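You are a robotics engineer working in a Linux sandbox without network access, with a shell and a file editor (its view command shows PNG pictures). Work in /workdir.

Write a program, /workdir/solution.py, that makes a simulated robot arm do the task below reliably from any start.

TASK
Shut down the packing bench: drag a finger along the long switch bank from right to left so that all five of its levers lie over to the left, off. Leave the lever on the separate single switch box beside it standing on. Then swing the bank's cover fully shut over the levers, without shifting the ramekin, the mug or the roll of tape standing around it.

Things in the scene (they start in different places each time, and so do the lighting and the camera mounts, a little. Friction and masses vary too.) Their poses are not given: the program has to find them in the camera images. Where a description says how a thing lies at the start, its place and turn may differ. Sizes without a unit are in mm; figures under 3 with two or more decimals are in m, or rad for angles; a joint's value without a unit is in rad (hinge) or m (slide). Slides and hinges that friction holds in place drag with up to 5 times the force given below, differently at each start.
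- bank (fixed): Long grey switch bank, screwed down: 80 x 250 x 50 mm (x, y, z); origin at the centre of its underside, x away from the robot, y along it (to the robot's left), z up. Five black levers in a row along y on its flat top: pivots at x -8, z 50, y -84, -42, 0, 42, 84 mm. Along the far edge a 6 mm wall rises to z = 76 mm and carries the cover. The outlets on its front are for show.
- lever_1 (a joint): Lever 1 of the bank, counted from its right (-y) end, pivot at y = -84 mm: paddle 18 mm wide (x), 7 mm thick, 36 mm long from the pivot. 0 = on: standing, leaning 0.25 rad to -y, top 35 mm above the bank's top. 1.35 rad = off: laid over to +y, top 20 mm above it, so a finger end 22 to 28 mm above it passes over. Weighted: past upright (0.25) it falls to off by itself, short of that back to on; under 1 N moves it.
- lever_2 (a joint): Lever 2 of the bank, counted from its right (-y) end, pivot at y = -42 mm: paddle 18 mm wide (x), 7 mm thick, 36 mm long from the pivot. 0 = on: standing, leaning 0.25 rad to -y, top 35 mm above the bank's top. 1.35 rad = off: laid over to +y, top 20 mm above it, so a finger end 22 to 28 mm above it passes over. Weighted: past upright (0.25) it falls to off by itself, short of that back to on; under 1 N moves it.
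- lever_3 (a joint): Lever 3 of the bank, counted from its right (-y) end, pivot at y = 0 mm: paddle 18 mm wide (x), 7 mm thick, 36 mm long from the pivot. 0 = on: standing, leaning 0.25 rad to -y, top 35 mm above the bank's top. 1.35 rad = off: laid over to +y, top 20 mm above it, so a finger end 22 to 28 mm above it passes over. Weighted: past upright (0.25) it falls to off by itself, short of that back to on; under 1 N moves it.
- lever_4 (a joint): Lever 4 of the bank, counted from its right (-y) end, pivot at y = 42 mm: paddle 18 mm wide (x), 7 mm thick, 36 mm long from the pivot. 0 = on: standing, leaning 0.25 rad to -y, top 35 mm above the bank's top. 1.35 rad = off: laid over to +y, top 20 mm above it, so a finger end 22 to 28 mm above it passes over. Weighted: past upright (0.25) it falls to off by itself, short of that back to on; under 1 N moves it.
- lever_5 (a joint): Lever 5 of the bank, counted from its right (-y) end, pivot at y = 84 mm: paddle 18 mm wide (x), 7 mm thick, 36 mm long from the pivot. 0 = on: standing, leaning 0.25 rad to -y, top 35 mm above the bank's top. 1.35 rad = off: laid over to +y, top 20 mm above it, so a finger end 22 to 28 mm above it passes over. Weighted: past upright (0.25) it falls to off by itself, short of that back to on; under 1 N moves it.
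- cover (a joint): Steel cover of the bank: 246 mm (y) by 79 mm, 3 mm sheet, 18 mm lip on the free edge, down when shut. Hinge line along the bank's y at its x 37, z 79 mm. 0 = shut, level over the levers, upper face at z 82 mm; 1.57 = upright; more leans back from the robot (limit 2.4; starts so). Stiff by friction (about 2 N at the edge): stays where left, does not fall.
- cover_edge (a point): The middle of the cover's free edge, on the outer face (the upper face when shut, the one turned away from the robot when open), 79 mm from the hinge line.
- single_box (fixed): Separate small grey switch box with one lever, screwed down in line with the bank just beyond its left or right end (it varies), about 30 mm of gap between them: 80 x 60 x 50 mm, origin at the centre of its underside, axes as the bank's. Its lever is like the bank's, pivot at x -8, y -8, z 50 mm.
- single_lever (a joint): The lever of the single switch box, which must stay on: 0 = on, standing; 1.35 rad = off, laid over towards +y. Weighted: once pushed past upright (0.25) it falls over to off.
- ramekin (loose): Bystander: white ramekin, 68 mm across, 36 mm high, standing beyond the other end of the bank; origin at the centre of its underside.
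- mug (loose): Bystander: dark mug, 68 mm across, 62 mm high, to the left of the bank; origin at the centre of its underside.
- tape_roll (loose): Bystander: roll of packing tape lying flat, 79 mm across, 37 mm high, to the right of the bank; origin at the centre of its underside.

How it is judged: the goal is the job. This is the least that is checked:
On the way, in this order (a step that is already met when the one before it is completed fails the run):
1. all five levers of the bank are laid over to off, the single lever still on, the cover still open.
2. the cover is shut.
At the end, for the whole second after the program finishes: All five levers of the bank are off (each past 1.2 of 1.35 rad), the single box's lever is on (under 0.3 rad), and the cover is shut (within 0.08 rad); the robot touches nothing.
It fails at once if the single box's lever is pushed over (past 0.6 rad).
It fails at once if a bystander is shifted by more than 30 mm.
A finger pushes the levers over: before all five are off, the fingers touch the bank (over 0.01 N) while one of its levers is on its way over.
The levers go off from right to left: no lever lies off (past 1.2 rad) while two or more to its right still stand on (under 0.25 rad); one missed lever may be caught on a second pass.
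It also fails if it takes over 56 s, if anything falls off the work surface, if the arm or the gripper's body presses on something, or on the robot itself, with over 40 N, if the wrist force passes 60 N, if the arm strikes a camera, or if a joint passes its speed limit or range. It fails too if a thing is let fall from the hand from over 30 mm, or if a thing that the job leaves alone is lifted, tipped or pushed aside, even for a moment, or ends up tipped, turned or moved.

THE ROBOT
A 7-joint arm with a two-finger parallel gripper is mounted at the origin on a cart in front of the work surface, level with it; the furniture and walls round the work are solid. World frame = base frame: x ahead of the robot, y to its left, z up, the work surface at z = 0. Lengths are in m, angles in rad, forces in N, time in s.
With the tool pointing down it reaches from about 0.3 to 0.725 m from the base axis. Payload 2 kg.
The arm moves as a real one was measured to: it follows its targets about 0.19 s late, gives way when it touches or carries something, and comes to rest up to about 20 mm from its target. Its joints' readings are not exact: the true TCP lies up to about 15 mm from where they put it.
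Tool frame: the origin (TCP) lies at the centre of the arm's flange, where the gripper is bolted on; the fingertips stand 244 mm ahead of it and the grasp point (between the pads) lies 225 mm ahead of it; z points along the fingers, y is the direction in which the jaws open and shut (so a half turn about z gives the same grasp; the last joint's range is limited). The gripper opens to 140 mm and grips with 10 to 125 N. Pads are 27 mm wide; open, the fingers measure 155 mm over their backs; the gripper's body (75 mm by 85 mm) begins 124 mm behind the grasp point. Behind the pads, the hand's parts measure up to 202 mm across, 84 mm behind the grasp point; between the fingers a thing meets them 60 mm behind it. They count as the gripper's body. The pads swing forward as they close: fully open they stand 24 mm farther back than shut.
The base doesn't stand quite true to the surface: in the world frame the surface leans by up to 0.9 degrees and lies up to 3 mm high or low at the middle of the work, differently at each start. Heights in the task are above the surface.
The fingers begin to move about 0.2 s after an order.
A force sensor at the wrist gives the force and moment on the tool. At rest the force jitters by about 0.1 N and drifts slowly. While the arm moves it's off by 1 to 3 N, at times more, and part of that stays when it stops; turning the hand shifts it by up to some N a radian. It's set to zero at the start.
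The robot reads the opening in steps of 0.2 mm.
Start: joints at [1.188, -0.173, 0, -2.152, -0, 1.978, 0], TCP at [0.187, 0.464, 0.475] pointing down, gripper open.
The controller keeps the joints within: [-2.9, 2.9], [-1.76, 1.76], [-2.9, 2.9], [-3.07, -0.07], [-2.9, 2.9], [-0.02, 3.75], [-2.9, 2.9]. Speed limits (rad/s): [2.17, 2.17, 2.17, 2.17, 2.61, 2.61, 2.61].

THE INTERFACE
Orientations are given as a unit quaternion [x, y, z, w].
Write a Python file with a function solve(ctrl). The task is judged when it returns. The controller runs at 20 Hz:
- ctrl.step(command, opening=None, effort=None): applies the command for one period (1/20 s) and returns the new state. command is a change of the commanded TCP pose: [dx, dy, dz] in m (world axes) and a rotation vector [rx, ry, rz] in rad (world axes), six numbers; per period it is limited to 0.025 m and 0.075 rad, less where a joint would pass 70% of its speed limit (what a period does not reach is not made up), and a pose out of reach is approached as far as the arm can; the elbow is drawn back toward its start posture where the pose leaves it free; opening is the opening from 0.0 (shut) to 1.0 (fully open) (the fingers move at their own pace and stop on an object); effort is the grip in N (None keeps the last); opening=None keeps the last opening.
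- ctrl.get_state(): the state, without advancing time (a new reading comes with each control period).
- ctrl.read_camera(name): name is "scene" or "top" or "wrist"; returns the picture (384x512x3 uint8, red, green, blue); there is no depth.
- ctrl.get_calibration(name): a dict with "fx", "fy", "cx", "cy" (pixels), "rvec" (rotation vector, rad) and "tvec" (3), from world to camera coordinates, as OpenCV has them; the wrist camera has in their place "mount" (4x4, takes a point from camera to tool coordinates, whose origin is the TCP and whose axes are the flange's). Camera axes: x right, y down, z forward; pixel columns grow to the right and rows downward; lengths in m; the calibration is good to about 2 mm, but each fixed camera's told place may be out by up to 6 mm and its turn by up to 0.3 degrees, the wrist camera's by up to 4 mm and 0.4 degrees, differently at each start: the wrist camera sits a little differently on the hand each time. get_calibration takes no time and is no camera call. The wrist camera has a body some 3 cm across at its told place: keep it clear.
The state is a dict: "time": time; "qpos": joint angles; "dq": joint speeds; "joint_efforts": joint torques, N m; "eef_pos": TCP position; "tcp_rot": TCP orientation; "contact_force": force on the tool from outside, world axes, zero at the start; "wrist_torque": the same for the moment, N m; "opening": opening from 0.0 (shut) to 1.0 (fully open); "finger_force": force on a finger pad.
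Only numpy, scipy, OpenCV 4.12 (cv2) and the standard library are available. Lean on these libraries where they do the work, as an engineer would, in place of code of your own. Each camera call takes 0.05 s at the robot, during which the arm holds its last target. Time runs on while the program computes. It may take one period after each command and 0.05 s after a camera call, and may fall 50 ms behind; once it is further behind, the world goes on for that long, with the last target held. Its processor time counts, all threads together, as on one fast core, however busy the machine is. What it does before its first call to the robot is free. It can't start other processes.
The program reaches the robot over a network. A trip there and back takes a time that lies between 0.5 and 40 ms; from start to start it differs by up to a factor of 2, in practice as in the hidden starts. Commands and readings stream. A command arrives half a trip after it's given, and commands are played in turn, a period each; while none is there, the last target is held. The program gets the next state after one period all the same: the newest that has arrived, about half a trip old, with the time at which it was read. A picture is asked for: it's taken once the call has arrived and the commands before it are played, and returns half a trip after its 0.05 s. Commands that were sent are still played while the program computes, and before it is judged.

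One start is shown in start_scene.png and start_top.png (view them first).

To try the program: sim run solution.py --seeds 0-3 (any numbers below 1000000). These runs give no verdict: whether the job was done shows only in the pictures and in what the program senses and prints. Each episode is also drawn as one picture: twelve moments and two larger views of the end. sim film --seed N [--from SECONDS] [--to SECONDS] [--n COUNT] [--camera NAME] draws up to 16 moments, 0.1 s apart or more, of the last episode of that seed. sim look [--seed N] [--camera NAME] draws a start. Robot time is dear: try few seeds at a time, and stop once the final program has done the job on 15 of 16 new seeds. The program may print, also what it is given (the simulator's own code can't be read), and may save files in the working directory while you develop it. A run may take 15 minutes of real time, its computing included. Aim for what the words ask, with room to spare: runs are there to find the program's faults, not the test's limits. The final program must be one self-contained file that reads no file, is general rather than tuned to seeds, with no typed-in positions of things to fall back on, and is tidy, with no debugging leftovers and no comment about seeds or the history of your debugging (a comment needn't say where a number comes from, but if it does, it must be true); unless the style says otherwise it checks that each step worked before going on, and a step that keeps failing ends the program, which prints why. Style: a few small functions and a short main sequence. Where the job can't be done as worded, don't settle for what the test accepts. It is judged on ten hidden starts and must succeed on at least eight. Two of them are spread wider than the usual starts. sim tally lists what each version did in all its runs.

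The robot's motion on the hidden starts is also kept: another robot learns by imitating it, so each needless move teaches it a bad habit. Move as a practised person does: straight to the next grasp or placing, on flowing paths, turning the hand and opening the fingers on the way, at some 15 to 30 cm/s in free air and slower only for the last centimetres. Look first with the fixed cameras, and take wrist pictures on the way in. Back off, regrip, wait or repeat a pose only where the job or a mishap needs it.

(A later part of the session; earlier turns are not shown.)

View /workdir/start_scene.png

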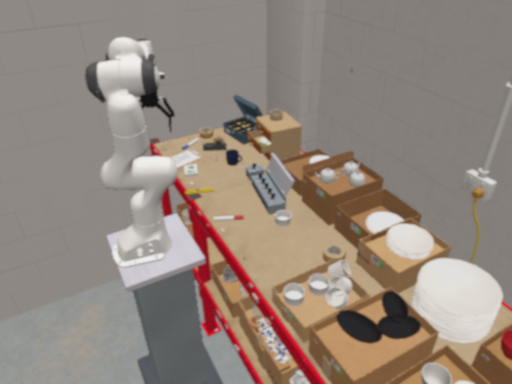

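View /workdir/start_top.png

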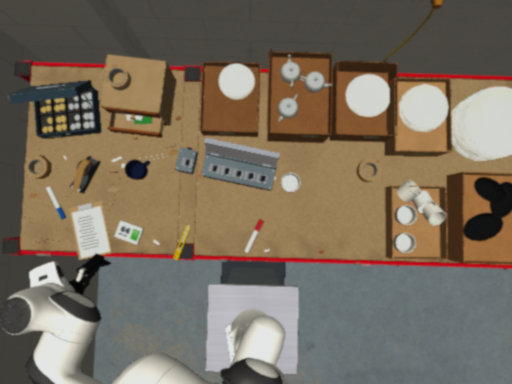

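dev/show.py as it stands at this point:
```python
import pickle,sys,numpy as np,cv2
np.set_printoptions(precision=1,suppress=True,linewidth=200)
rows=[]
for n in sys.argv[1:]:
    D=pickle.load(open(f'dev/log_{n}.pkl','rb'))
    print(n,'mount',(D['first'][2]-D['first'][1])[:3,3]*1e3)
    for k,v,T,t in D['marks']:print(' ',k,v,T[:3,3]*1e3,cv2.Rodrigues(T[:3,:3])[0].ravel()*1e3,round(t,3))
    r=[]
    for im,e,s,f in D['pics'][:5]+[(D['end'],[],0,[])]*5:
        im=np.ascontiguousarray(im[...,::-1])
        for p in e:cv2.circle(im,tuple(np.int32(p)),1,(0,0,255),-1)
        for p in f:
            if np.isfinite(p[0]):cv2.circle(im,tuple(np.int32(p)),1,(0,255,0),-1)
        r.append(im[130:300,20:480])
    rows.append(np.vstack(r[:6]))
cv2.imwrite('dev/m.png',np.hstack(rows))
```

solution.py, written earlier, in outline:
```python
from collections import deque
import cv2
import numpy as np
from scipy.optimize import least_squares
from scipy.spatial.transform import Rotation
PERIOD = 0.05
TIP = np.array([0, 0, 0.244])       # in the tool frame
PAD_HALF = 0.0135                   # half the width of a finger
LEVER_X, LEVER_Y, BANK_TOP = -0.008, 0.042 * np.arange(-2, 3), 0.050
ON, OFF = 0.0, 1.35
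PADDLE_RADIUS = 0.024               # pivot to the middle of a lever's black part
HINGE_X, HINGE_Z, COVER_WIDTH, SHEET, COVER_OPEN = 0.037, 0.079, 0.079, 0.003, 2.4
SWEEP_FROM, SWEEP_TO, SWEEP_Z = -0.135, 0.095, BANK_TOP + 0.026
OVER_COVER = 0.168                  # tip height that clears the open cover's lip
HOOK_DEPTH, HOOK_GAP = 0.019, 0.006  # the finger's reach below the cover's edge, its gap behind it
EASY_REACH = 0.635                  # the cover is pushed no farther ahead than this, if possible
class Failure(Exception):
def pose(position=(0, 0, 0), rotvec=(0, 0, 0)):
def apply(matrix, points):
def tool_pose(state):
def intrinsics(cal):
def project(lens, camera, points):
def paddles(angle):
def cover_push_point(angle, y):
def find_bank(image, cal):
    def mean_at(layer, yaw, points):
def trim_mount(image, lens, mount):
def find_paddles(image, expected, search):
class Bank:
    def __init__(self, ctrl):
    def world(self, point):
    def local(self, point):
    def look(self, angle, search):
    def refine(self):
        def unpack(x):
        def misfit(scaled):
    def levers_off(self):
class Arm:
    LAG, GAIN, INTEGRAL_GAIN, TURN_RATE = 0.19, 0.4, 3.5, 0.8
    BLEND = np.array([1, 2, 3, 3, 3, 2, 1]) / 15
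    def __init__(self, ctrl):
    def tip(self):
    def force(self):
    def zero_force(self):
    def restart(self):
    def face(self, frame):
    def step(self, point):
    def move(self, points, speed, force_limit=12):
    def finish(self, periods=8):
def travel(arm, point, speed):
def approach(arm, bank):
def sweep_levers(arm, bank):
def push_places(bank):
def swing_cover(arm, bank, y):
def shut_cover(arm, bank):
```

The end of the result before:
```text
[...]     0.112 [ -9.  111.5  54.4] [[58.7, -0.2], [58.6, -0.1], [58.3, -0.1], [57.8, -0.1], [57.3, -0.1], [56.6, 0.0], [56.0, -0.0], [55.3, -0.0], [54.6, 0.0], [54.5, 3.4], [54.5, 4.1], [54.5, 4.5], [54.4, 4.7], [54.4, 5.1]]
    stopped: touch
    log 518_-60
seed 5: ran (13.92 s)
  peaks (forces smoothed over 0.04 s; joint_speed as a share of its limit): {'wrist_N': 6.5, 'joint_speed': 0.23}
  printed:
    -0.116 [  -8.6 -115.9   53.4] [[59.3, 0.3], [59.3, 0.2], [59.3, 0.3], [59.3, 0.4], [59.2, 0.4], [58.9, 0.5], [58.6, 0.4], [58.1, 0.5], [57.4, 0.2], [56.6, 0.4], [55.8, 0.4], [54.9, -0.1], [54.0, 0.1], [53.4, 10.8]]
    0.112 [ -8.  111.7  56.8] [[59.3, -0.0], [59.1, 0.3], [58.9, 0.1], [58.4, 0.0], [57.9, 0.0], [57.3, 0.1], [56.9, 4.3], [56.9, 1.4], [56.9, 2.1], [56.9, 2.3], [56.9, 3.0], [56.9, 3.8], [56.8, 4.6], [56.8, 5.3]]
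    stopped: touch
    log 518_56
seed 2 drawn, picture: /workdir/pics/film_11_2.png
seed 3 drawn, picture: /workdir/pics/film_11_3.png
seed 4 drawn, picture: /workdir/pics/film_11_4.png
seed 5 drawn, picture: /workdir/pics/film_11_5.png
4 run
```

```bash
cd /workdir; python dev/show.py 527_41 509_15 518_-60 518_56; cat > dev/an.py <<'E'
import sys;sys.path.insert(0,'.')
from solution import *
import pickle
np.set_printoptions(precision=1,suppress=True,linewidth=200)
for n in sys.argv[1:]:
    D=pickle.load(open(f'dev/log_{n}.pkl','rb'));b=D['bank'];K=b['lens']
    tool=tool_pose(D['endstate']);e=project(K,tool@b['mount'],apply(b['pose'],paddles(0)))
    V=b['views']+[(tool,np.zeros(3),find_paddles(D['end'],e,12))]
    for t,v,px in V:
        r=least_squares(lambda x:np.nan_to_num(project(K,t@b['mount'],apply(b['pose']@pose(x[:3],(0,0,x[3])),paddles(0)))-px).ravel(),np.zeros(4))
        print(n,'tip',apply(np.linalg.inv(b['pose'])@t,TIP)*1e3,'v',v*1e3,'pnp',r.x*1e3,np.isfinite(px[:,0])*1)
    # outline overlay
    im=cv2.resize(np.ascontiguousarray(D['end'][...,::-1]),None,fx=5,fy=5,interpolation=cv2.INTER_CUBIC)
    P=lambda p:np.int32((project(K,tool@b['mount'],apply(b['pose'],np.array(p)*1e-3))+.5)*5)
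    cv2.polylines(im,[P([(-40,-125,50),(-40,125,50),(34,125,50),(34,-125,50)]),P([(-40,-125,0),(-40,125,0)]),P([(34,-125,76),(34,125,76)]),P([(97.3,-123,130),(97.3,123,130)]),P([(83,-123,145.6),(83,123,145.6)])],True,(0,0,255))
    for y in LEVER_Y*1e3:
        for r in(0,36):cv2.polylines(im,[P([(-8+a,y-r*.247+c*.969,50+r*.969+c*.247) for a,c in[(-9,-3.5),(9,-3.5),(9,3.5),(-9,3.5)]])],True,(0,255,0))
    cv2.polylines(im,[np.int32((project(K,b['mount'],[(-.0135,-.0075,.244),(-.0135,.0075,.244)])+.5)*5)],False,(255,255,0))
    cv2.imwrite(f'dev/o_{n}.png',im[800:1750,:1500])
E
python dev/an.py 527_41 509_15 518_-60 518_56
```

View /workdir/dev/o_509_15.png

```text
527_41 mount [-4.1  0.6  1.2]
  41 1 [  2.1 -10.7   4.5] [  6.9   0.  -45.9] 0.013
  49 2 [  2.3 -11.4   3.7] [  2.6   0.  -46.9] 0.015
  59 3 [  2.6 -12.2   2.4] [ -3.1   0.  -47.8] 0.016
  66 4 [  3.  -11.9   2.3] [  3.4   0.  -47.5] 0.017
509_15 mount [-1.2 -0.4  3.6]
  42 1 [ 6.3 -3.9  6.7] [  5.4   0.  -17.8] 0.015
  49 2 [ 7.2 -5.8  2.7] [-12.    0.  -19.4] 0.013
  59 3 [ 7.3 -4.8  1.4] [ -3.7   0.  -19.1] 0.014
  67 4 [ 7.2 -6.   0.9] [ -1.5   0.  -21. ] 0.019
518_-60 mount [-0.4 -0.3 -1.4]
  48 0 [ 0. -0.  0.] [0. 0. 0.] 0.009
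  55 1 [ 12.  -12.    7.2] [-12.8   0.1  13.7] 0.014
  65 2 [ 12.2 -12.5   6.4] [-14.6   0.1  10.8] 0.013
  72 3 [ 12.3 -11.8   6.1] [-4.5  0.1 10.7] 0.014
518_56 mount [1.6 0.8 0.8]
  42 0 [0. 0. 0.] [0. 0. 0.] 0.007
  49 1 [11.2 -7.6  2.4] [-27.9   0.1 -51.3] 0.01
  59 2 [11.2 -8.2  2.4] [-15.    0.1 -42.1] 0.013
  67 3 [11.4 -7.6  2.1] [  2.2   0.1 -38. ] 0.016
527_41 tip [ -4.5  99.7 178.5] v [ 76.5 269.5  43.8] pnp [-0.3  1.1  0.4 -1.7] [1 1 1 1 1]
527_41 tip [ 11.9   2.5 165.1] v [  3.7 201.6  20.6] pnp [-0.3  0.9  1.1 -1.2] [1 1 1 1 1]
527_41 tip [  4.9 -92.8 142.7] v [-42.8 148.7  72.4] pnp [-0.  -0.1 -0.7  1.6] [1 1 1 1 1]
527_41 tip [  -9.1 -135.9  124. ] v [-12.   49.7  50.7] pnp [-0.  -0.2  0.   0.7] [1 1 1 1 1]
527_41 tip [ -6.6 112.1 131.6] v [0. 0. 0.] pnp [-1.2  2.8  1.8 -0.1] [1 1 1 1 1]
509_15 tip [ -4.1  89.9 180.1] v [ 64.8 265.4  36. ] pnp [-0.8  2.8  1.1 -4.3] [1 1 1 1 1]
509_15 tip [  6.9   5.4 166.8] v [  3.7 196.7  26.7] pnp [-0.2  1.7  1.3 -1.2] [1 1 1 1 1]
509_15 tip [  5.1 -91.5 146.6] v [-19.3 151.   62.1] pnp [ 0.2  0.8 -0.7  3.4] [1 1 1 1 1]
509_15 tip [  -6.  -139.9  122.8] v [-13.5  15.9  67.9] pnp [-0.2 -0.3  0.2  1.2] [1 1 1 1 1]
509_15 tip [ -6.6 111.9 131.2] v [0. 0. 0.] pnp [-0.8  2.6  1.  -0.4] [1 1 1 1 1]
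518_-60 tip [  6.4  10.9 163.5] v [ 14.6 201.6  28.1] pnp [-0.2  1.3  0.8  1. ] [1 1 1 1 1]
518_-60 tip [ -5.8 -84.7 136.1] v [-20.6 178.2  24.1] pnp [-0.  -0.   0.3  0.2] [0 1 1 1 1]
518_-60 tip [  -8.8 -135.4  125.9] v [ 4.9 57.9 66.4] pnp [ 0.1 -0.1 -0.4 -0.9] [1 1 1 1 1]
518_-60 tip [ -6.8 112.1 131.2] v [0. 0. 0.] pnp [-0.7  2.2  1.  -1.5] [1 1 1 1 1]
518_56 tip [ 11.2  16.1 161.6] v [-24.9 214.4  71.1] pnp [ 0.   1.9  1.2 -2.3] [1 1 1 1 1]
518_56 tip [ -4.5 -85.7 143.6] v [-16.9 158.5  61.7] pnp [ 0.2  0.5 -0.8  0.9] [0 1 1 1 1]
518_56 tip [ -11.5 -135.1  123.5] v [-6.5 46.1 40.3] pnp [-0.1 -0.2  0.1  1.4] [1 1 1 1 1]
518_56 tip [ -8.5 111.4 129.1] v [0. 0. 0.] pnp [-0.7  2.4  1.4 -1.4] [1 1 1 1 1]
```

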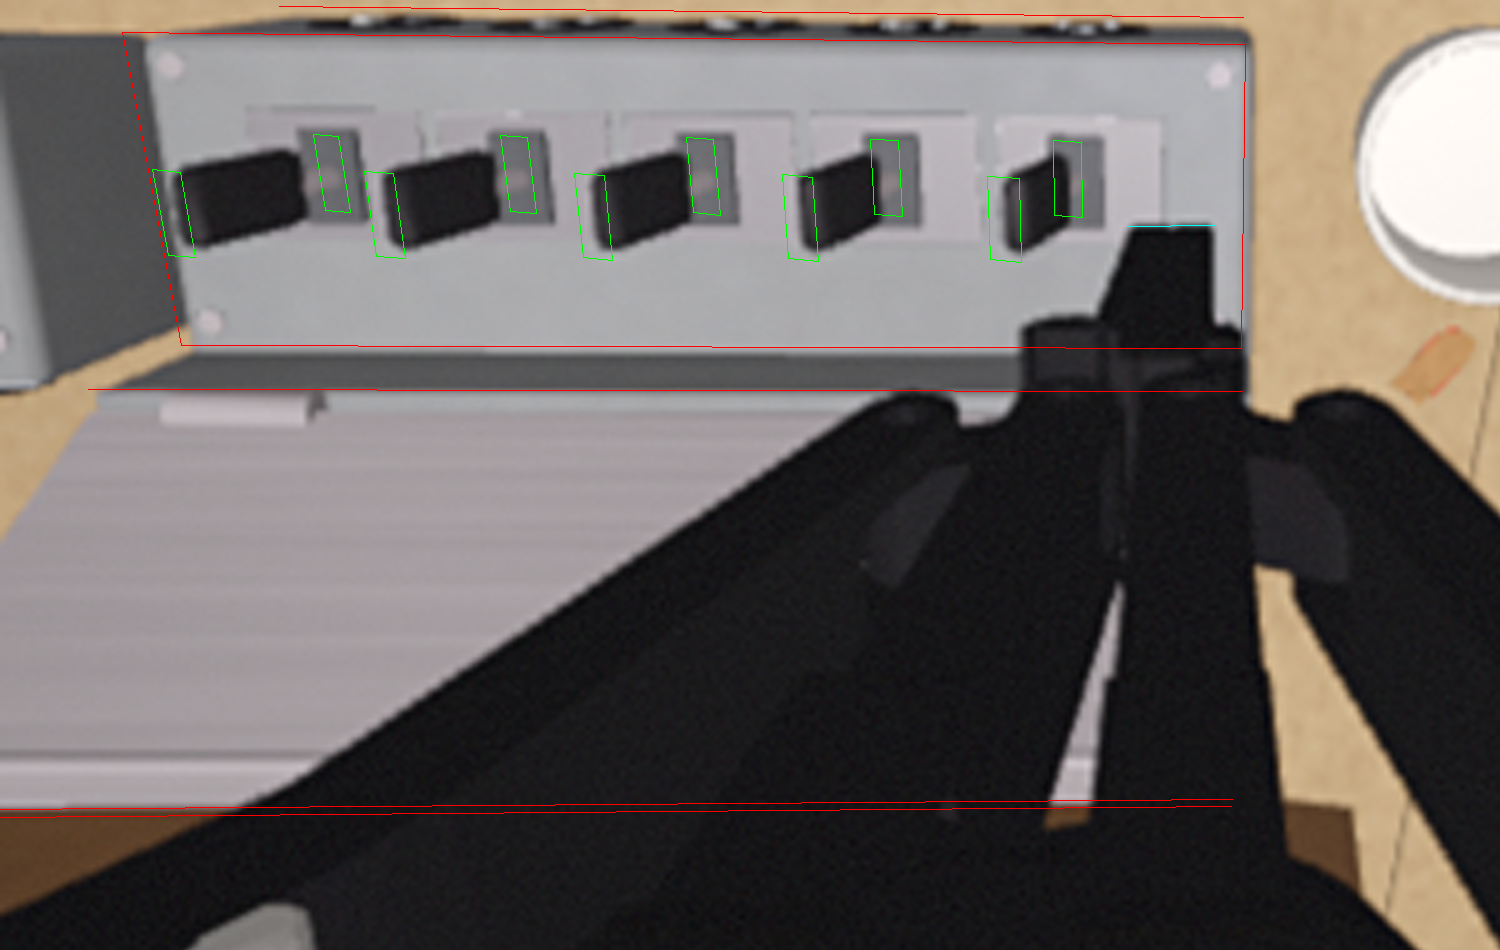

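```bash
cd /workdir; sed -i 's|^TIP = .*|TIP = np.array([0, 0, 0.2485])      # in the tool frame; contact comes 4.5 mm ahead of the told length|' solution.py
cat > dev/tr.py <<'E'
import sys;sys.path.insert(0,'.')
from solution import *
import pickle
np.set_printoptions(precision=1,suppress=True,linewidth=200)
D=pickle.load(open(f'dev/log_{sys.argv[1]}.pkl','rb'));Bi=np.linalg.inv(D['bank']['pose']);prev=None
for i,(s,tip,sent,trim,f) in enumerate(D['steps']):
    if i%int(sys.argv[2])==0 and i>=int(sys.argv[3]):
        R=Bi[:3,:3]@tool_pose(s)[:3,:3]
        print(i,'%.2f'%s['time'],'tip',apply(Bi,tip)*1e3,'goal',apply(Bi,np.array(sent[1:]))*1e3,'trim',Bi[:3,:3]@trim*1e3,'F',Bi[:3,:3]@f,'lean',R[:2,2]*1e3,'v %.0f'%(np.linalg.norm(tip-prev)*2e4 if prev is not None else 0))
    prev=tip
E
cat solution.py dev/wrap.py > dev/t.py; sim run dev/t.py --seeds 2-4;python dev/tr.py 527_41 2 0
```

```text
seed 2: ran (13.52 s)
  peaks (forces smoothed over 0.04 s; joint_speed as a share of its limit): {'wrist_N': 25.47, 'joint_speed': 0.3}
  printed:
    done: levers off, cover shut
    log 527_41
seed 3: ran (13.62 s)
  peaks (forces smoothed over 0.04 s; joint_speed as a share of its limit): {'wrist_N': 21.73, 'joint_speed': 0.29}
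  printed:
    done: levers off, cover shut
    log 509_15
seed 4: ran (14.22 s)
  peaks (forces smoothed over 0.04 s; joint_speed as a share of its limit): {'wrist_N': 23.01, 'joint_speed': 0.24}
  printed:
    done: levers off, cover shut
    log 518_-60
seed 2 drawn, picture: /workdir/pics/film_14_2.png
seed 3 drawn, picture: /workdir/pics/film_14_3.png
seed 4 drawn, picture: /workdir/pics/film_14_4.png
3 run
0 0.16 tip [-320.2  452.1  221.2] goal [-319.5  451.5  221.1] trim [0. 0. 0.] F [-0.1  0.1  0.1] lean [-1.5 -5.8] v 0
2 0.26 tip [-320.2  452.1  221.2] goal [-313.   446.6  220.5] trim [ 0. -0.  0.] F [-0.2  0.  -0.1] lean [-1.5 -5.8] v 1
4 0.36 tip [-319.   451.4  221.1] goal [-297.9  435.   219.1] trim [ 0.1 -0.1 -0. ] F [-1.2  0.4 -0.2] lean [-2.  -5.8] v 22
6 0.46 tip [-312.8  447.2  219.9] goal [-277.1  418.9  217.1] trim [ 1.5 -1.3 -0.1] F [-2.   1.1 -0.5] lean [-4.5 -7.4] v 99
8 0.56 tip [-297.6  436.5  217.2] goal [-255.9  401.9  215.1] trim [ 4.7 -4.1 -0.1] F [-1.7  1.9  0.1] lean [-10.2 -10.9] v 218
10 0.66 tip [-273.4  419.   213.9] goal [-234.9  384.6  212.9] trim [ 8.8 -8.   0.3] F [-1.4  1.7 -0.1] lean [-17.8 -13.8] v 325
12 0.76 tip [-244.3  396.7  211.2] goal [-214.3  367.   210.8] trim [ 11.3 -11.2   1.1] F [ 0.2 -0.1 -0.4] lean [-22.3 -14.1] v 376
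14 0.86 tip [-216.9  373.2  209.6] goal [-194.   348.9  208.5] trim [ 11.  -12.4   2. ] F [ 1.8 -0.8 -0.1] lean [-25.  -12.4] v 351
16 0.96 tip [-195.3  352.1  208.7] goal [-174.   330.5  206.3] trim [  8.8 -11.7   2.6] F [ 0.5 -0.8  1.1] lean [-26.4  -9.7] v 284
18 1.06 tip [-178.8  334.7  207.9] goal [-154.5  311.6  203.9] trim [  6.7 -10.3   2.7] F [-0.4 -1.   0.6] lean [-26.   -7.2] v 228
20 1.16 tip [-164.   319.2  206.6] goal [-135.5  292.2  201.5] trim [ 6.  -9.5  2.4] F [-1.  -0.2  0.4] lean [-24.1  -4.8] v 214
22 1.26 tip [-148.5  302.3  205.3] goal [-117.1  272.3  199.1] trim [ 7.  -9.7  1.7] F [-1.3 -0.3 -0.4] lean [-21.2  -1.3] v 238
24 1.36 tip [-130.7  282.5  203.9] goal [-99.3 251.8 196.5] trim [  9.1 -10.5   0.6] F [-1.1 -0.2 -0.8] lean [-18.    3.5] v 275
26 1.46 tip [-111.6  260.2  200.4] goal [-82.2 230.7 193.9] trim [ 11.2 -11.2  -0.7] F [ 0.2  0.2 -0.7] lean [-15.1   8.4] v 302
28 1.56 tip [-93.  236.4 195. ] goal [-66.  209.  191.2] trim [ 13.  -11.   -1.5] F [-0.4  0.2 -0.7] lean [-13.   10.3] v 306
30 1.66 tip [-75.5 213.4 190. ] goal [-50.8 186.6 188.3] trim [14.3 -9.8 -1.3] F [-0.9 -1.1 -0.7] lean [-11.4   8.9] v 287
32 1.76 tip [-59.1 192.5 186.7] goal [-36.8 163.4 185.4] trim [15.4 -8.3 -0.4] F [ 0.2 -1.5 -0.7] lean [-9.3  5.3] v 262
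34 1.86 tip [-43.6 172.4 185. ] goal [-24.2 139.4 182.4] trim [16.1 -7.5  0.5] F [-0.3 -0.1 -0.5] lean [-6.8  0.6] v 254
36 1.96 tip [-29.  150.7 183.6] goal [-13.4 114.7 179.3] trim [16.4 -7.5  0.9] F [-1.   0.3  0.4] lean [-4.3 -4.6] v 266
38 2.06 tip [-15.7 126.1 181.4] goal [ -4.5  89.2 176. ] trim [16.2 -8.1  0.8] F [-0.  -0.5 -0.6] lean [ -2.7 -10.2] v 285
40 2.16 tip [ -4.7  99.6 178.2] goal [  2.   63.  172.7] trim [15.5 -8.5  0.5] F [-0.   0.1  0.3] lean [ -2.7 -13.6] v 288
42 2.31 tip [  5.7  60.9 172.3] goal [  5.9  37.2 169.3] trim [14.2 -8.3  0.3] F [ 0.3 -1.4  0. ] lean [ -5.3 -15.1] v 247
44 2.41 tip [  8.8  41.2 169.2] goal [  7.7  13.5 166. ] trim [12.9 -7.3  0.6] F [-0.8  0.3 -0.1] lean [ -7.1 -15.6] v 194
46 2.51 tip [ 10.6  22.1 166.9] goal [  8.2  -7.9 162.7] trim [11.5 -5.7  1. ] F [-0.2 -0.2  0. ] lean [ -8.2 -16.3] v 195
48 2.61 tip [ 11.7   2.6 165.2] goal [  8.5 -28.6 159.5] trim [10.3 -5.8  1. ] F [-0.6  0.2 -0.1] lean [ -8.9 -16.8] v 197
50 2.76 tip [ 12.2 -27.4 162.6] goal [  8.3 -48.4 156. ] trim [ 9.  -6.6  0.2] F [-0.3 -0.1 -0.8] lean [ -9.4 -16.3] v 191
52 2.86 tip [ 12.1 -44.2 160.4] goal [  6.7 -66.2 151.5] trim [ 7.7 -6.8 -0.9] F [-0.8  0.  -0.1] lean [ -9.5 -16. ] v 166
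54 2.96 tip [ 11.5 -60.7 156.7] goal [  3.6 -82.  146.1] trim [ 6.4 -5.8 -2. ] F [-0.6 -0.7  0.4] lean [ -9.3 -16.1] v 171
56 3.06 tip [  9.1 -76.5 150.9] goal [  0.1 -97.  140.3] trim [ 4.9 -5.4 -3.1] F [-0.7 -0.8  0.5] lean [-10.2 -16.5] v 170
58 3.16 tip [  5.1 -91.6 143.9] goal [  -3.4 -112.   134.6] trim [ 3.5 -5.2 -3.9] F [-0.2 -0.6  0.6] lean [-11.7 -16.8] v 172
60 3.32 tip [  -2.7 -113.8  133.3] goal [  -6.4 -125.   128.6] trim [ 2.7 -5.  -3.9] F [-0.6 -1.6 -0.2] lean [-14.8 -16.1] v 146
62 3.42 tip [  -6.2 -123.7  129.2] goal [  -8.2 -132.5  122.2] trim [ 2.5 -4.4 -3.5] F [-0.5 -0.5 -0. ] lean [-15.1 -15.1] v 107
64 3.52 tip [  -8.4 -132.4  125.4] goal [  -8.6 -134.5  115.2] trim [ 2.8 -3.4 -3. ] F [-0.2 -0.7  0.5] lean [-13.7 -13.8] v 94
66 3.67 tip [  -9.9 -139.6  117.8] goal [  -8.6 -134.5  108. ] trim [ 3.1 -2.3 -3.6] F [ 0.  -0.9 -0.2] lean [-11.5 -12.4] v 133
68 3.77 tip [ -10.  -139.6  111.6] goal [  -8.6 -134.6  101.2] trim [ 3.6 -0.4 -4.8] F [-0.5  0.1 -0. ] lean [-12.2 -12.6] v 64
70 3.87 tip [  -9.  -136.8  104.5] goal [  -8.5 -134.7   94.7] trim [ 4.   1.2 -5.4] F [ 0.2 -0.   0.2] lean [-11.7 -12.4] v 81
72 3.97 tip [  -8.2 -133.7   96.8] goal [  -8.3 -134.8   88.4] trim [ 4.1  1.6 -5.5] F [ 0.4  0.5 -0.7] lean [-12.3 -12.5] v 82
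74 4.07 tip [  -7.8 -132.3   89.6] goal [  -8.2 -134.7   82.4] trim [ 3.9  1.1 -5.3] F [ 1.1  0.3 -0.8] lean [-13.3 -13.1] v 71
76 4.17 tip [  -7.9 -133.    83.3] goal [  -8.1 -133.    78.1] trim [ 3.7  0.3 -4.8] F [-0.7  0.5 -0.6] lean [-14.2 -13.9] v 62
78 4.27 tip [  -8.2 -134.6   78.1] goal [  -8.  -128.8   76.2] trim [ 3.7 -0.1 -4.3] F [ 0.7  0.  -0.8] lean [-15.  -14.6] v 51
80 4.37 tip [  -8.5 -134.4   74.5] goal [  -8. -123.   76.] trim [ 3.7  0.4 -3.7] F [ 0.3 -0.5 -0.7] lean [-15.8 -14.7] v 33
82 4.47 tip [  -8.2 -130.5   72.8] goal [  -8. -117.   76.] trim [ 3.9  1.8 -2.9] F [-0.1  0.2 -0.5] lean [-16.2 -13.3] v 51
84 4.57 tip [  -6.9 -123.5   72.2] goal [  -8.  -110.9   76. ] trim [ 3.9  3.6 -1.7] F [ 0.6  0.2 -0.5] lean [-16.5 -11.5] v 77
86 4.67 tip [  -5.1 -115.    71.9] goal [  -8.  -103.7   76. ] trim [ 3.3  4.8 -0.3] F [ 0.5  0.1 -0.2] lean [-16.5  -9.8] v 89
88 4.77 tip [  -3.7 -106.2   71.5] goal [ -8.  -94.9  76. ] trim [2.2 5.1 1.1] F [ 0.8  0.4 -0.8] lean [-16.7  -7.9] v 88
90 4.87 tip [ -3.3 -97.7  71.5] goal [ -8. -85.  76.] trim [0.6 4.9 2.7] F [ 0.7 -0.1 -0.6] lean [-16.9  -5.5] v 85
92 4.97 tip [ -3.8 -88.9  72.3] goal [ -8. -75.  76.] trim [-1.   4.7  4.2] F [ 0.  -0.3 -0.8] lean [-16.2  -2.3] v 91
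94 5.07 tip [ -4.8 -79.2  73.8] goal [ -8. -65.  76.] trim [-2.4  4.7  5.4] F [ 0.  -0.2 -1. ] lean [-14.8   1.2] v 101
96 5.17 tip [ -6.1 -68.8  75.5] goal [ -8. -55.  76.] trim [-3.4  4.7  6. ] F [ 0.  -0.2 -0.9] lean [-13.3   4.8] v 108
98 5.27 tip [ -7.3 -58.1  76.8] goal [ -8. -45.  76.] trim [-4.   4.6  6. ] F [ 0.3  0.4 -0.6] lean [-12.4   7.8] v 107
100 5.37 tip [ -8.4 -48.   77.3] goal [ -8. -35.  76.] trim [-4.1  4.3  5.7] F [-0.1  0.7 -0.7] lean [-12.6  10.2] v 100
102 5.47 tip [ -9.4 -38.4  77.1] goal [ -8. -25.  76.] trim [-3.9  3.9  5.3] F [-0.  -0.2 -0.6] lean [-13.9  11.9] v 96
104 5.57 tip [ -9.9 -28.9  76.5] goal [ -8. -15.  76.] trim [-3.3  3.8  4.9] F [-0.1  0.4 -0.5] lean [-15.6  13. ] v 96
106 5.67 tip [ -9.8 -19.   76. ] goal [-8. -5. 76.] trim [-2.7  3.8  4.8] F [ 0.4 -0.3 -1.1] lean [-16.3  13.7] v 101
108 5.77 tip [-9.4 -8.8 76. ] goal [-8.  5. 76.] trim [-2.1  3.7  4.8] F [ 0.3 -0.7  0.1] lean [-16.4  14.1] v 103
110 5.87 tip [-9.2  1.6 75.9] goal [-8. 15. 76.] trim [-1.6  3.6  4.8] F [-0.  -0.8 -0.5] lean [-16.4  14.4] v 104
112 5.97 tip [-9.3 11.8 75.9] goal [-8. 25. 76.] trim [-1.2  3.4  4.8] F [-0.1  0.5 -0.6] lean [-16.5  14.5] v 102
114 6.07 tip [-9.5 21.8 75.9] goal [-8. 35. 76.] trim [-0.7  3.1  4.8] F [-0.2  0.2 -0.3] lean [-16.5  14.4] v 99
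116 6.17 tip [-9.8 31.3 75.9] goal [-8. 45. 76.] trim [-0.2  2.9  4.9] F [ 0.3 -0.1 -0.4] lean [-16.3  14.1] v 94
118 6.27 tip [-10.2  40.8  75.9] goal [-8. 55. 76.] trim [0.5 2.8 4.9] F [ 0.4 -1.  -0.7] lean [-16.  14.] v 95
120 6.37 tip [-10.9  50.5  75.9] goal [-8. 65. 76.] trim [1.3 2.9 4.9] F [ 0.2  0.6 -0.7] lean [-15.7  14. ] v 98
122 6.47 tip [-11.6  60.5  76. ] goal [-8. 75. 76.] trim [2.4 3.1 5. ] F [ 0.1  0.4 -0.6] lean [-15.2  13.9] v 101
124 6.57 tip [-12.   70.5  76.6] goal [-8.  84.7 76.5] trim [3.7 3.3 4.9] F [ 0.4  0.1 -1.1] lean [-14.   13.6] v 100
126 6.67 tip [-11.5  80.4  78.1] goal [-8.  91.7 81.2] trim [5.1 3.5 4.6] F [-0.3 -0.2 -1.3] lean [-10.8  13.6] v 100
128 6.77 tip [-9.8 89.7 80.4] goal [-7.8 94.7 92.1] trim [6.2 3.6 3.9] F [ 0.9  0.7 -1.2] lean [-5.6 14.2] v 97
130 6.87 tip [-5.9 97.1 84.4] goal [ -5.1  95.  106.2] trim [6.5 3.2 3.6] F [ 0.2  1.  -0.5] lean [ 3.2 15.7] v 93
132 6.97 tip [ -1.6 100.7  90.8] goal [  1.7  95.  119.1] trim [5.5 1.8 5.2] F [-0.   0.7 -1.5] lean [ 7.2 16.6] v 88
134 7.07 tip [  2.9 101.5 101.6] goal [ 11.7  95.  130.7] trim [ 3.7 -0.3  8.9] F [-0.2  0.4 -1.9] lean [ 6.4 16.8] v 129
136 7.17 tip [  8.6 101.5 117.4] goal [ 22.8  95.  141.6] trim [ 2.4 -2.6 13.1] F [ 0.2  0.5 -1.1] lean [ 6.9 16.7] v 180
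138 7.27 tip [ 16.5 100.  136.1] goal [ 35.1  95.  150.9] trim [ 2.3 -4.7 15.5] F [-0.3 -0.   0.4] lean [10.3 16.6] v 208
140 7.37 tip [ 26.   97.6 154.1] goal [ 48.6  95.  158.3] trim [ 3.1 -6.3 15.3] F [-0.3  0.7  0. ] lean [16.4 16.7] v 201
142 7.53 tip [ 42.5  94.1 173.2] goal [ 63.   95.  163.6] trim [ 5.3 -6.5 11.1] F [ 0.6 -0.1  1.4] lean [25.9 17.1] v 131
144 7.62 tip [ 52.9  93.7 175.3] goal [ 78.   95.  165.5] trim [ 7.6 -6.1  6. ] F [-0.7 -0.2  0.3] lean [27.4 16.8] v 109
146 7.72 tip [ 66.3  94.7 172.4] goal [ 93.4  95.  164. ] trim [ 9.3 -5.7  1.8] F [-0.5 -0.2 -0.8] lean [26.6 16. ] v 147
148 7.83 tip [ 81.7  95.8 166.8] goal [106.9  95.  160.9] trim [11.3 -5.7 -0.3] F [-0.3  0.   0.8] lean [24.6 15. ] v 169
150 7.92 tip [ 98.1  96.2 160.9] goal [114.7  95.  156.5] trim [13.1 -6.  -0.7] F [0.4 0.4 0.4] lean [22.  13.8] v 174
152 8.03 tip [113.1  95.7 155.6] goal [116.8  95.  150.8] trim [14.1 -6.4 -0.1] F [1.2 0.5 0.6] lean [20.1 12.7] v 153
154 8.12 tip [123.8  94.8 150.3] goal [116.8  95.  144.7] trim [13.2 -6.6  0.9] F [1.8 0.6 1.1] lean [18.7 11.9] v 108
156 8.22 tip [127.7  94.2 144.7] goal [116.8  95.  138.6] trim [10.1 -6.5  1.9] F [1.3 0.  0.2] lean [15.1 11.2] v 60
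158 8.32 tip [126.5  94.  140.3] goal [116.8  95.  132.5] trim [ 6.4 -6.2  2.7] F [ 1.   0.4 -0.1] lean [ 8.6 10.2] v 39
160 8.43 tip [124.2  93.6 137.4] goal [116.8  95.  126.4] trim [ 3.2 -5.8  2.7] F [1.6 0.  0.7] lean [2.9 9.4] v 41
162 8.53 tip [120.4  93.1 133.1] goal [116.8  95.  120.3] trim [ 0.9 -5.2  1.6] F [1.  0.  0.5] lean [-5.1  8.3] v 63
164 8.62 tip [117.3  92.6 126.9] goal [116.8  95.  115. ] trim [-0.1 -4.5  0.1] F [ 0.7 -0.   0.4] lean [-9.1  7.7] v 71
166 8.72 tip [115.1  92.2 120. ] goal [116.5  95.  112. ] trim [-0.1 -3.6 -1.3] F [ 1.1  0.2 -0.5] lean [-10.8   7.3] v 73
168 8.82 tip [114.   92.1 113.5] goal [114.3  95.  111.6] trim [ 0.6 -2.6 -2.1] F [ 0.7 -0.   0.1] lean [-12.1   7.1] v 62
170 8.93 tip [113.6  92.8 109. ] goal [109.7  95.  113.9] trim [ 1.5 -1.7 -2.1] F [ 0.9  0.3 -0.5] lean [-13.3   7.1] v 39
172 9.03 tip [112.9  93.8 107.6] goal [103.7  95.  118.2] trim [ 2.  -1.  -0.9] F [ 0.6  0.2 -0.1] lean [-14.4   7.1] v 15
174 9.12 tip [112.7  95.2 108.4] goal [ 97.5  95.  123.2] trim [ 1.1 -0.7  1.1] F [ 1.3  0.1 -0.4] lean [-13.5   7.5] v 19
176 9.22 tip [111.   96.4 111.8] goal [ 90.9  95.  127.6] trim [-1.6 -0.9  4.1] F [ 1.7  0.3 -1.4] lean [-10.8   8.1] v 50
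178 9.32 tip [106.2  96.8 118.4] goal [ 83.8  95.  131.3] trim [-5.7 -1.4  7.3] F [ 1.6  0.5 -0.2] lean [-6.9  9. ] v 92
180 9.43 tip [ 98.3  96.7 127.1] goal [ 76.5  95.  134.3] trim [-10.   -2.    9.5] F [1.3 0.7 0.6] lean [-2.6 10. ] v 125
182 9.53 tip [ 87.5  96.1 135.5] goal [ 68.8  95.  136.5] trim [-13.8  -2.6  10. ] F [ 0.6 -0.2  0. ] lean [-0.2 10.8] v 139
184 9.62 tip [ 78.3  95.7 141. ] goal [ 61.  95. 138.] trim [-16.2  -2.9   8.9] F [ 7.4  0.9 -4.8] lean [ 6.6 12. ] v 74
186 9.72 tip [ 75.7  95.8 142.2] goal [ 53.1  95.  138.7] trim [-18.8  -3.2   7.1] F [10.   0.8 -2. ] lean [22.6 14.2] v 19
188 9.82 tip [ 73.3  95.9 143.2] goal [ 45.2  95.  138.4] trim [-23.4  -3.4   5.5] F [11.3  0.9 -0.1] lean [36.  16.1] v 31
190 9.93 tip [ 67.5  95.9 144.9] goal [ 37.3  95.  137.2] trim [-29.7  -3.8   3.7] F [11.3  0.4  1.9] lean [45.3 17.6] v 71
192 10.03 tip [ 57.2  95.9 146.8] goal [ 29.7  95.  134.9] trim [-36.3  -4.1   1.3] F [11.1  1.7  4.4] lean [50.8 18.8] v 116
194 10.12 tip [ 43.7  95.7 147.3] goal [ 22.5  95.  131.7] trim [-41.7  -4.4  -2.1] F [11.7  0.4  3.5] lean [54.  19.5] v 137
196 10.22 tip [ 31.3  95.7 145.3] goal [ 15.7  95.  127.5] trim [-45.1  -4.7  -6.2] F [10.4  0.8  6.9] lean [60.1 20.6] v 128
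198 10.32 tip [ 18.7  95.7 140.7] goal [  9.6  95.  122.5] trim [-46.7  -4.9 -10.4] F [9.6 1.  7.2] lean [61.1 20.8] v 136
200 10.43 tip [  7.1  95.7 133.5] goal [  4.2  95.  116.6] trim [-46.3  -5.2 -14.2] F [7.7 1.7 8.2] lean [58.4 20.2] v 136
202 10.53 tip [ -2.4  95.7 124.5] goal [ -0.4  95.  110.2] trim [-44.2  -5.4 -17.1] F [6.8 2.6 8.3] lean [54.1 19.4] v 128
204 10.62 tip [ -9.1  95.8 115.3] goal [ -4.   95.  103.5] trim [-41.   -5.7 -18.7] F [7.1 3.1 7.3] lean [49.6 18.5] v 109
206 10.72 tip [-12.8  95.9 108.3] goal [-6.4 95.  97.5] trim [-37.3  -6.  -19.5] F [6.8 3.9 7.9] lean [50.  18.4] v 70
208 10.82 tip [-14.8  95.9 103.4] goal [-7.9 95.  92.2] trim [-33.9  -6.3 -20.3] F [5.5 3.4 8.9] lean [50.9 18.5] v 49
210 10.93 tip [-16.2  96.   98.8] goal [-8.8 95.  87.2] trim [-30.7  -6.6 -21.7] F [4.8 3.6 9.9] lean [49.2 18.1] v 49
212 11.03 tip [-17.4  96.   93.2] goal [-9.3 95.  82.3] trim [-27.6  -6.9 -23.2] F [ 3.5  4.1 10.5] lean [45.4 17.4] v 60
214 11.12 tip [-18.3  96.1  86.6] goal [-9.5 95.  78.7] trim [-24.5  -7.3 -24.5] F [ 2.6  4.9 10.7] lean [40.6 16.5] v 68
216 11.22 tip [-18.3  96.2  82.5] goal [-9.5 95.  77.2] trim [-21.3  -7.7 -25.2] F [-2.3  3.2 16. ] lean [36.6 15.8] v 15
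218 11.32 tip [-18.4  96.2  82.4] goal [-9.5 95.  77. ] trim [-18.2  -8.1 -26.3] F [-1.4  3.5 19.2] lean [36.3 15.7] v 0
220 11.43 tip [-18.4  96.2  82.4] goal [-18.4  96.2  82.9] trim [-16.6  -8.3 -27.1] F [-1.7  3.5 19.7] lean [36.3 15.7] v 1
222 11.53 tip [-18.3  96.2  82.4] goal [-18.4  96.2  88. ] trim [-16.6  -8.3 -27.1] F [-1.7  3.3 18.1] lean [36.4 15.7] v 2
224 11.62 tip [-18.3  96.2  82.5] goal [-18.4  96.2  99.8] trim [-16.7  -8.3 -27. ] F [-0.6  3.4 14.9] lean [36.6 15.8] v 2
226 11.72 tip [-18.3  96.2  82.8] goal [-18.4  96.2 116.2] trim [-16.7  -8.3 -25.4] F [1.7 3.3 6.9] lean [36.8 15.8] v 3
228 11.82 tip [-21.2  95.6  83.2] goal [-18.4  96.2 132.5] trim [-16.7  -8.4 -20.2] F [ 1.2  0.1 -0.2] lean [29.4 14.5] v 53
230 11.93 tip [-28.9  94.   88.6] goal [-18.4  96.2 144.4] trim [-15.   -8.   -9.7] F [-0.   0.2 -2.1] lean [ 8.5 11.1] v 108
232 12.03 tip [-30.5  93.8 107.3] goal [-18.4  96.2 149.4] trim [-11.   -7.2   3.5] F [ 0.1  0.2 -2.1] lean [-0.6 10. ] v 221
234 12.12 tip [-26.2  94.9 135. ] goal [-18.4  96.2 150. ] trim [-7.1 -6.4 13.5] F [ 1.2  0.5 -0.3] lean [ 3.6 11.4] v 291
```

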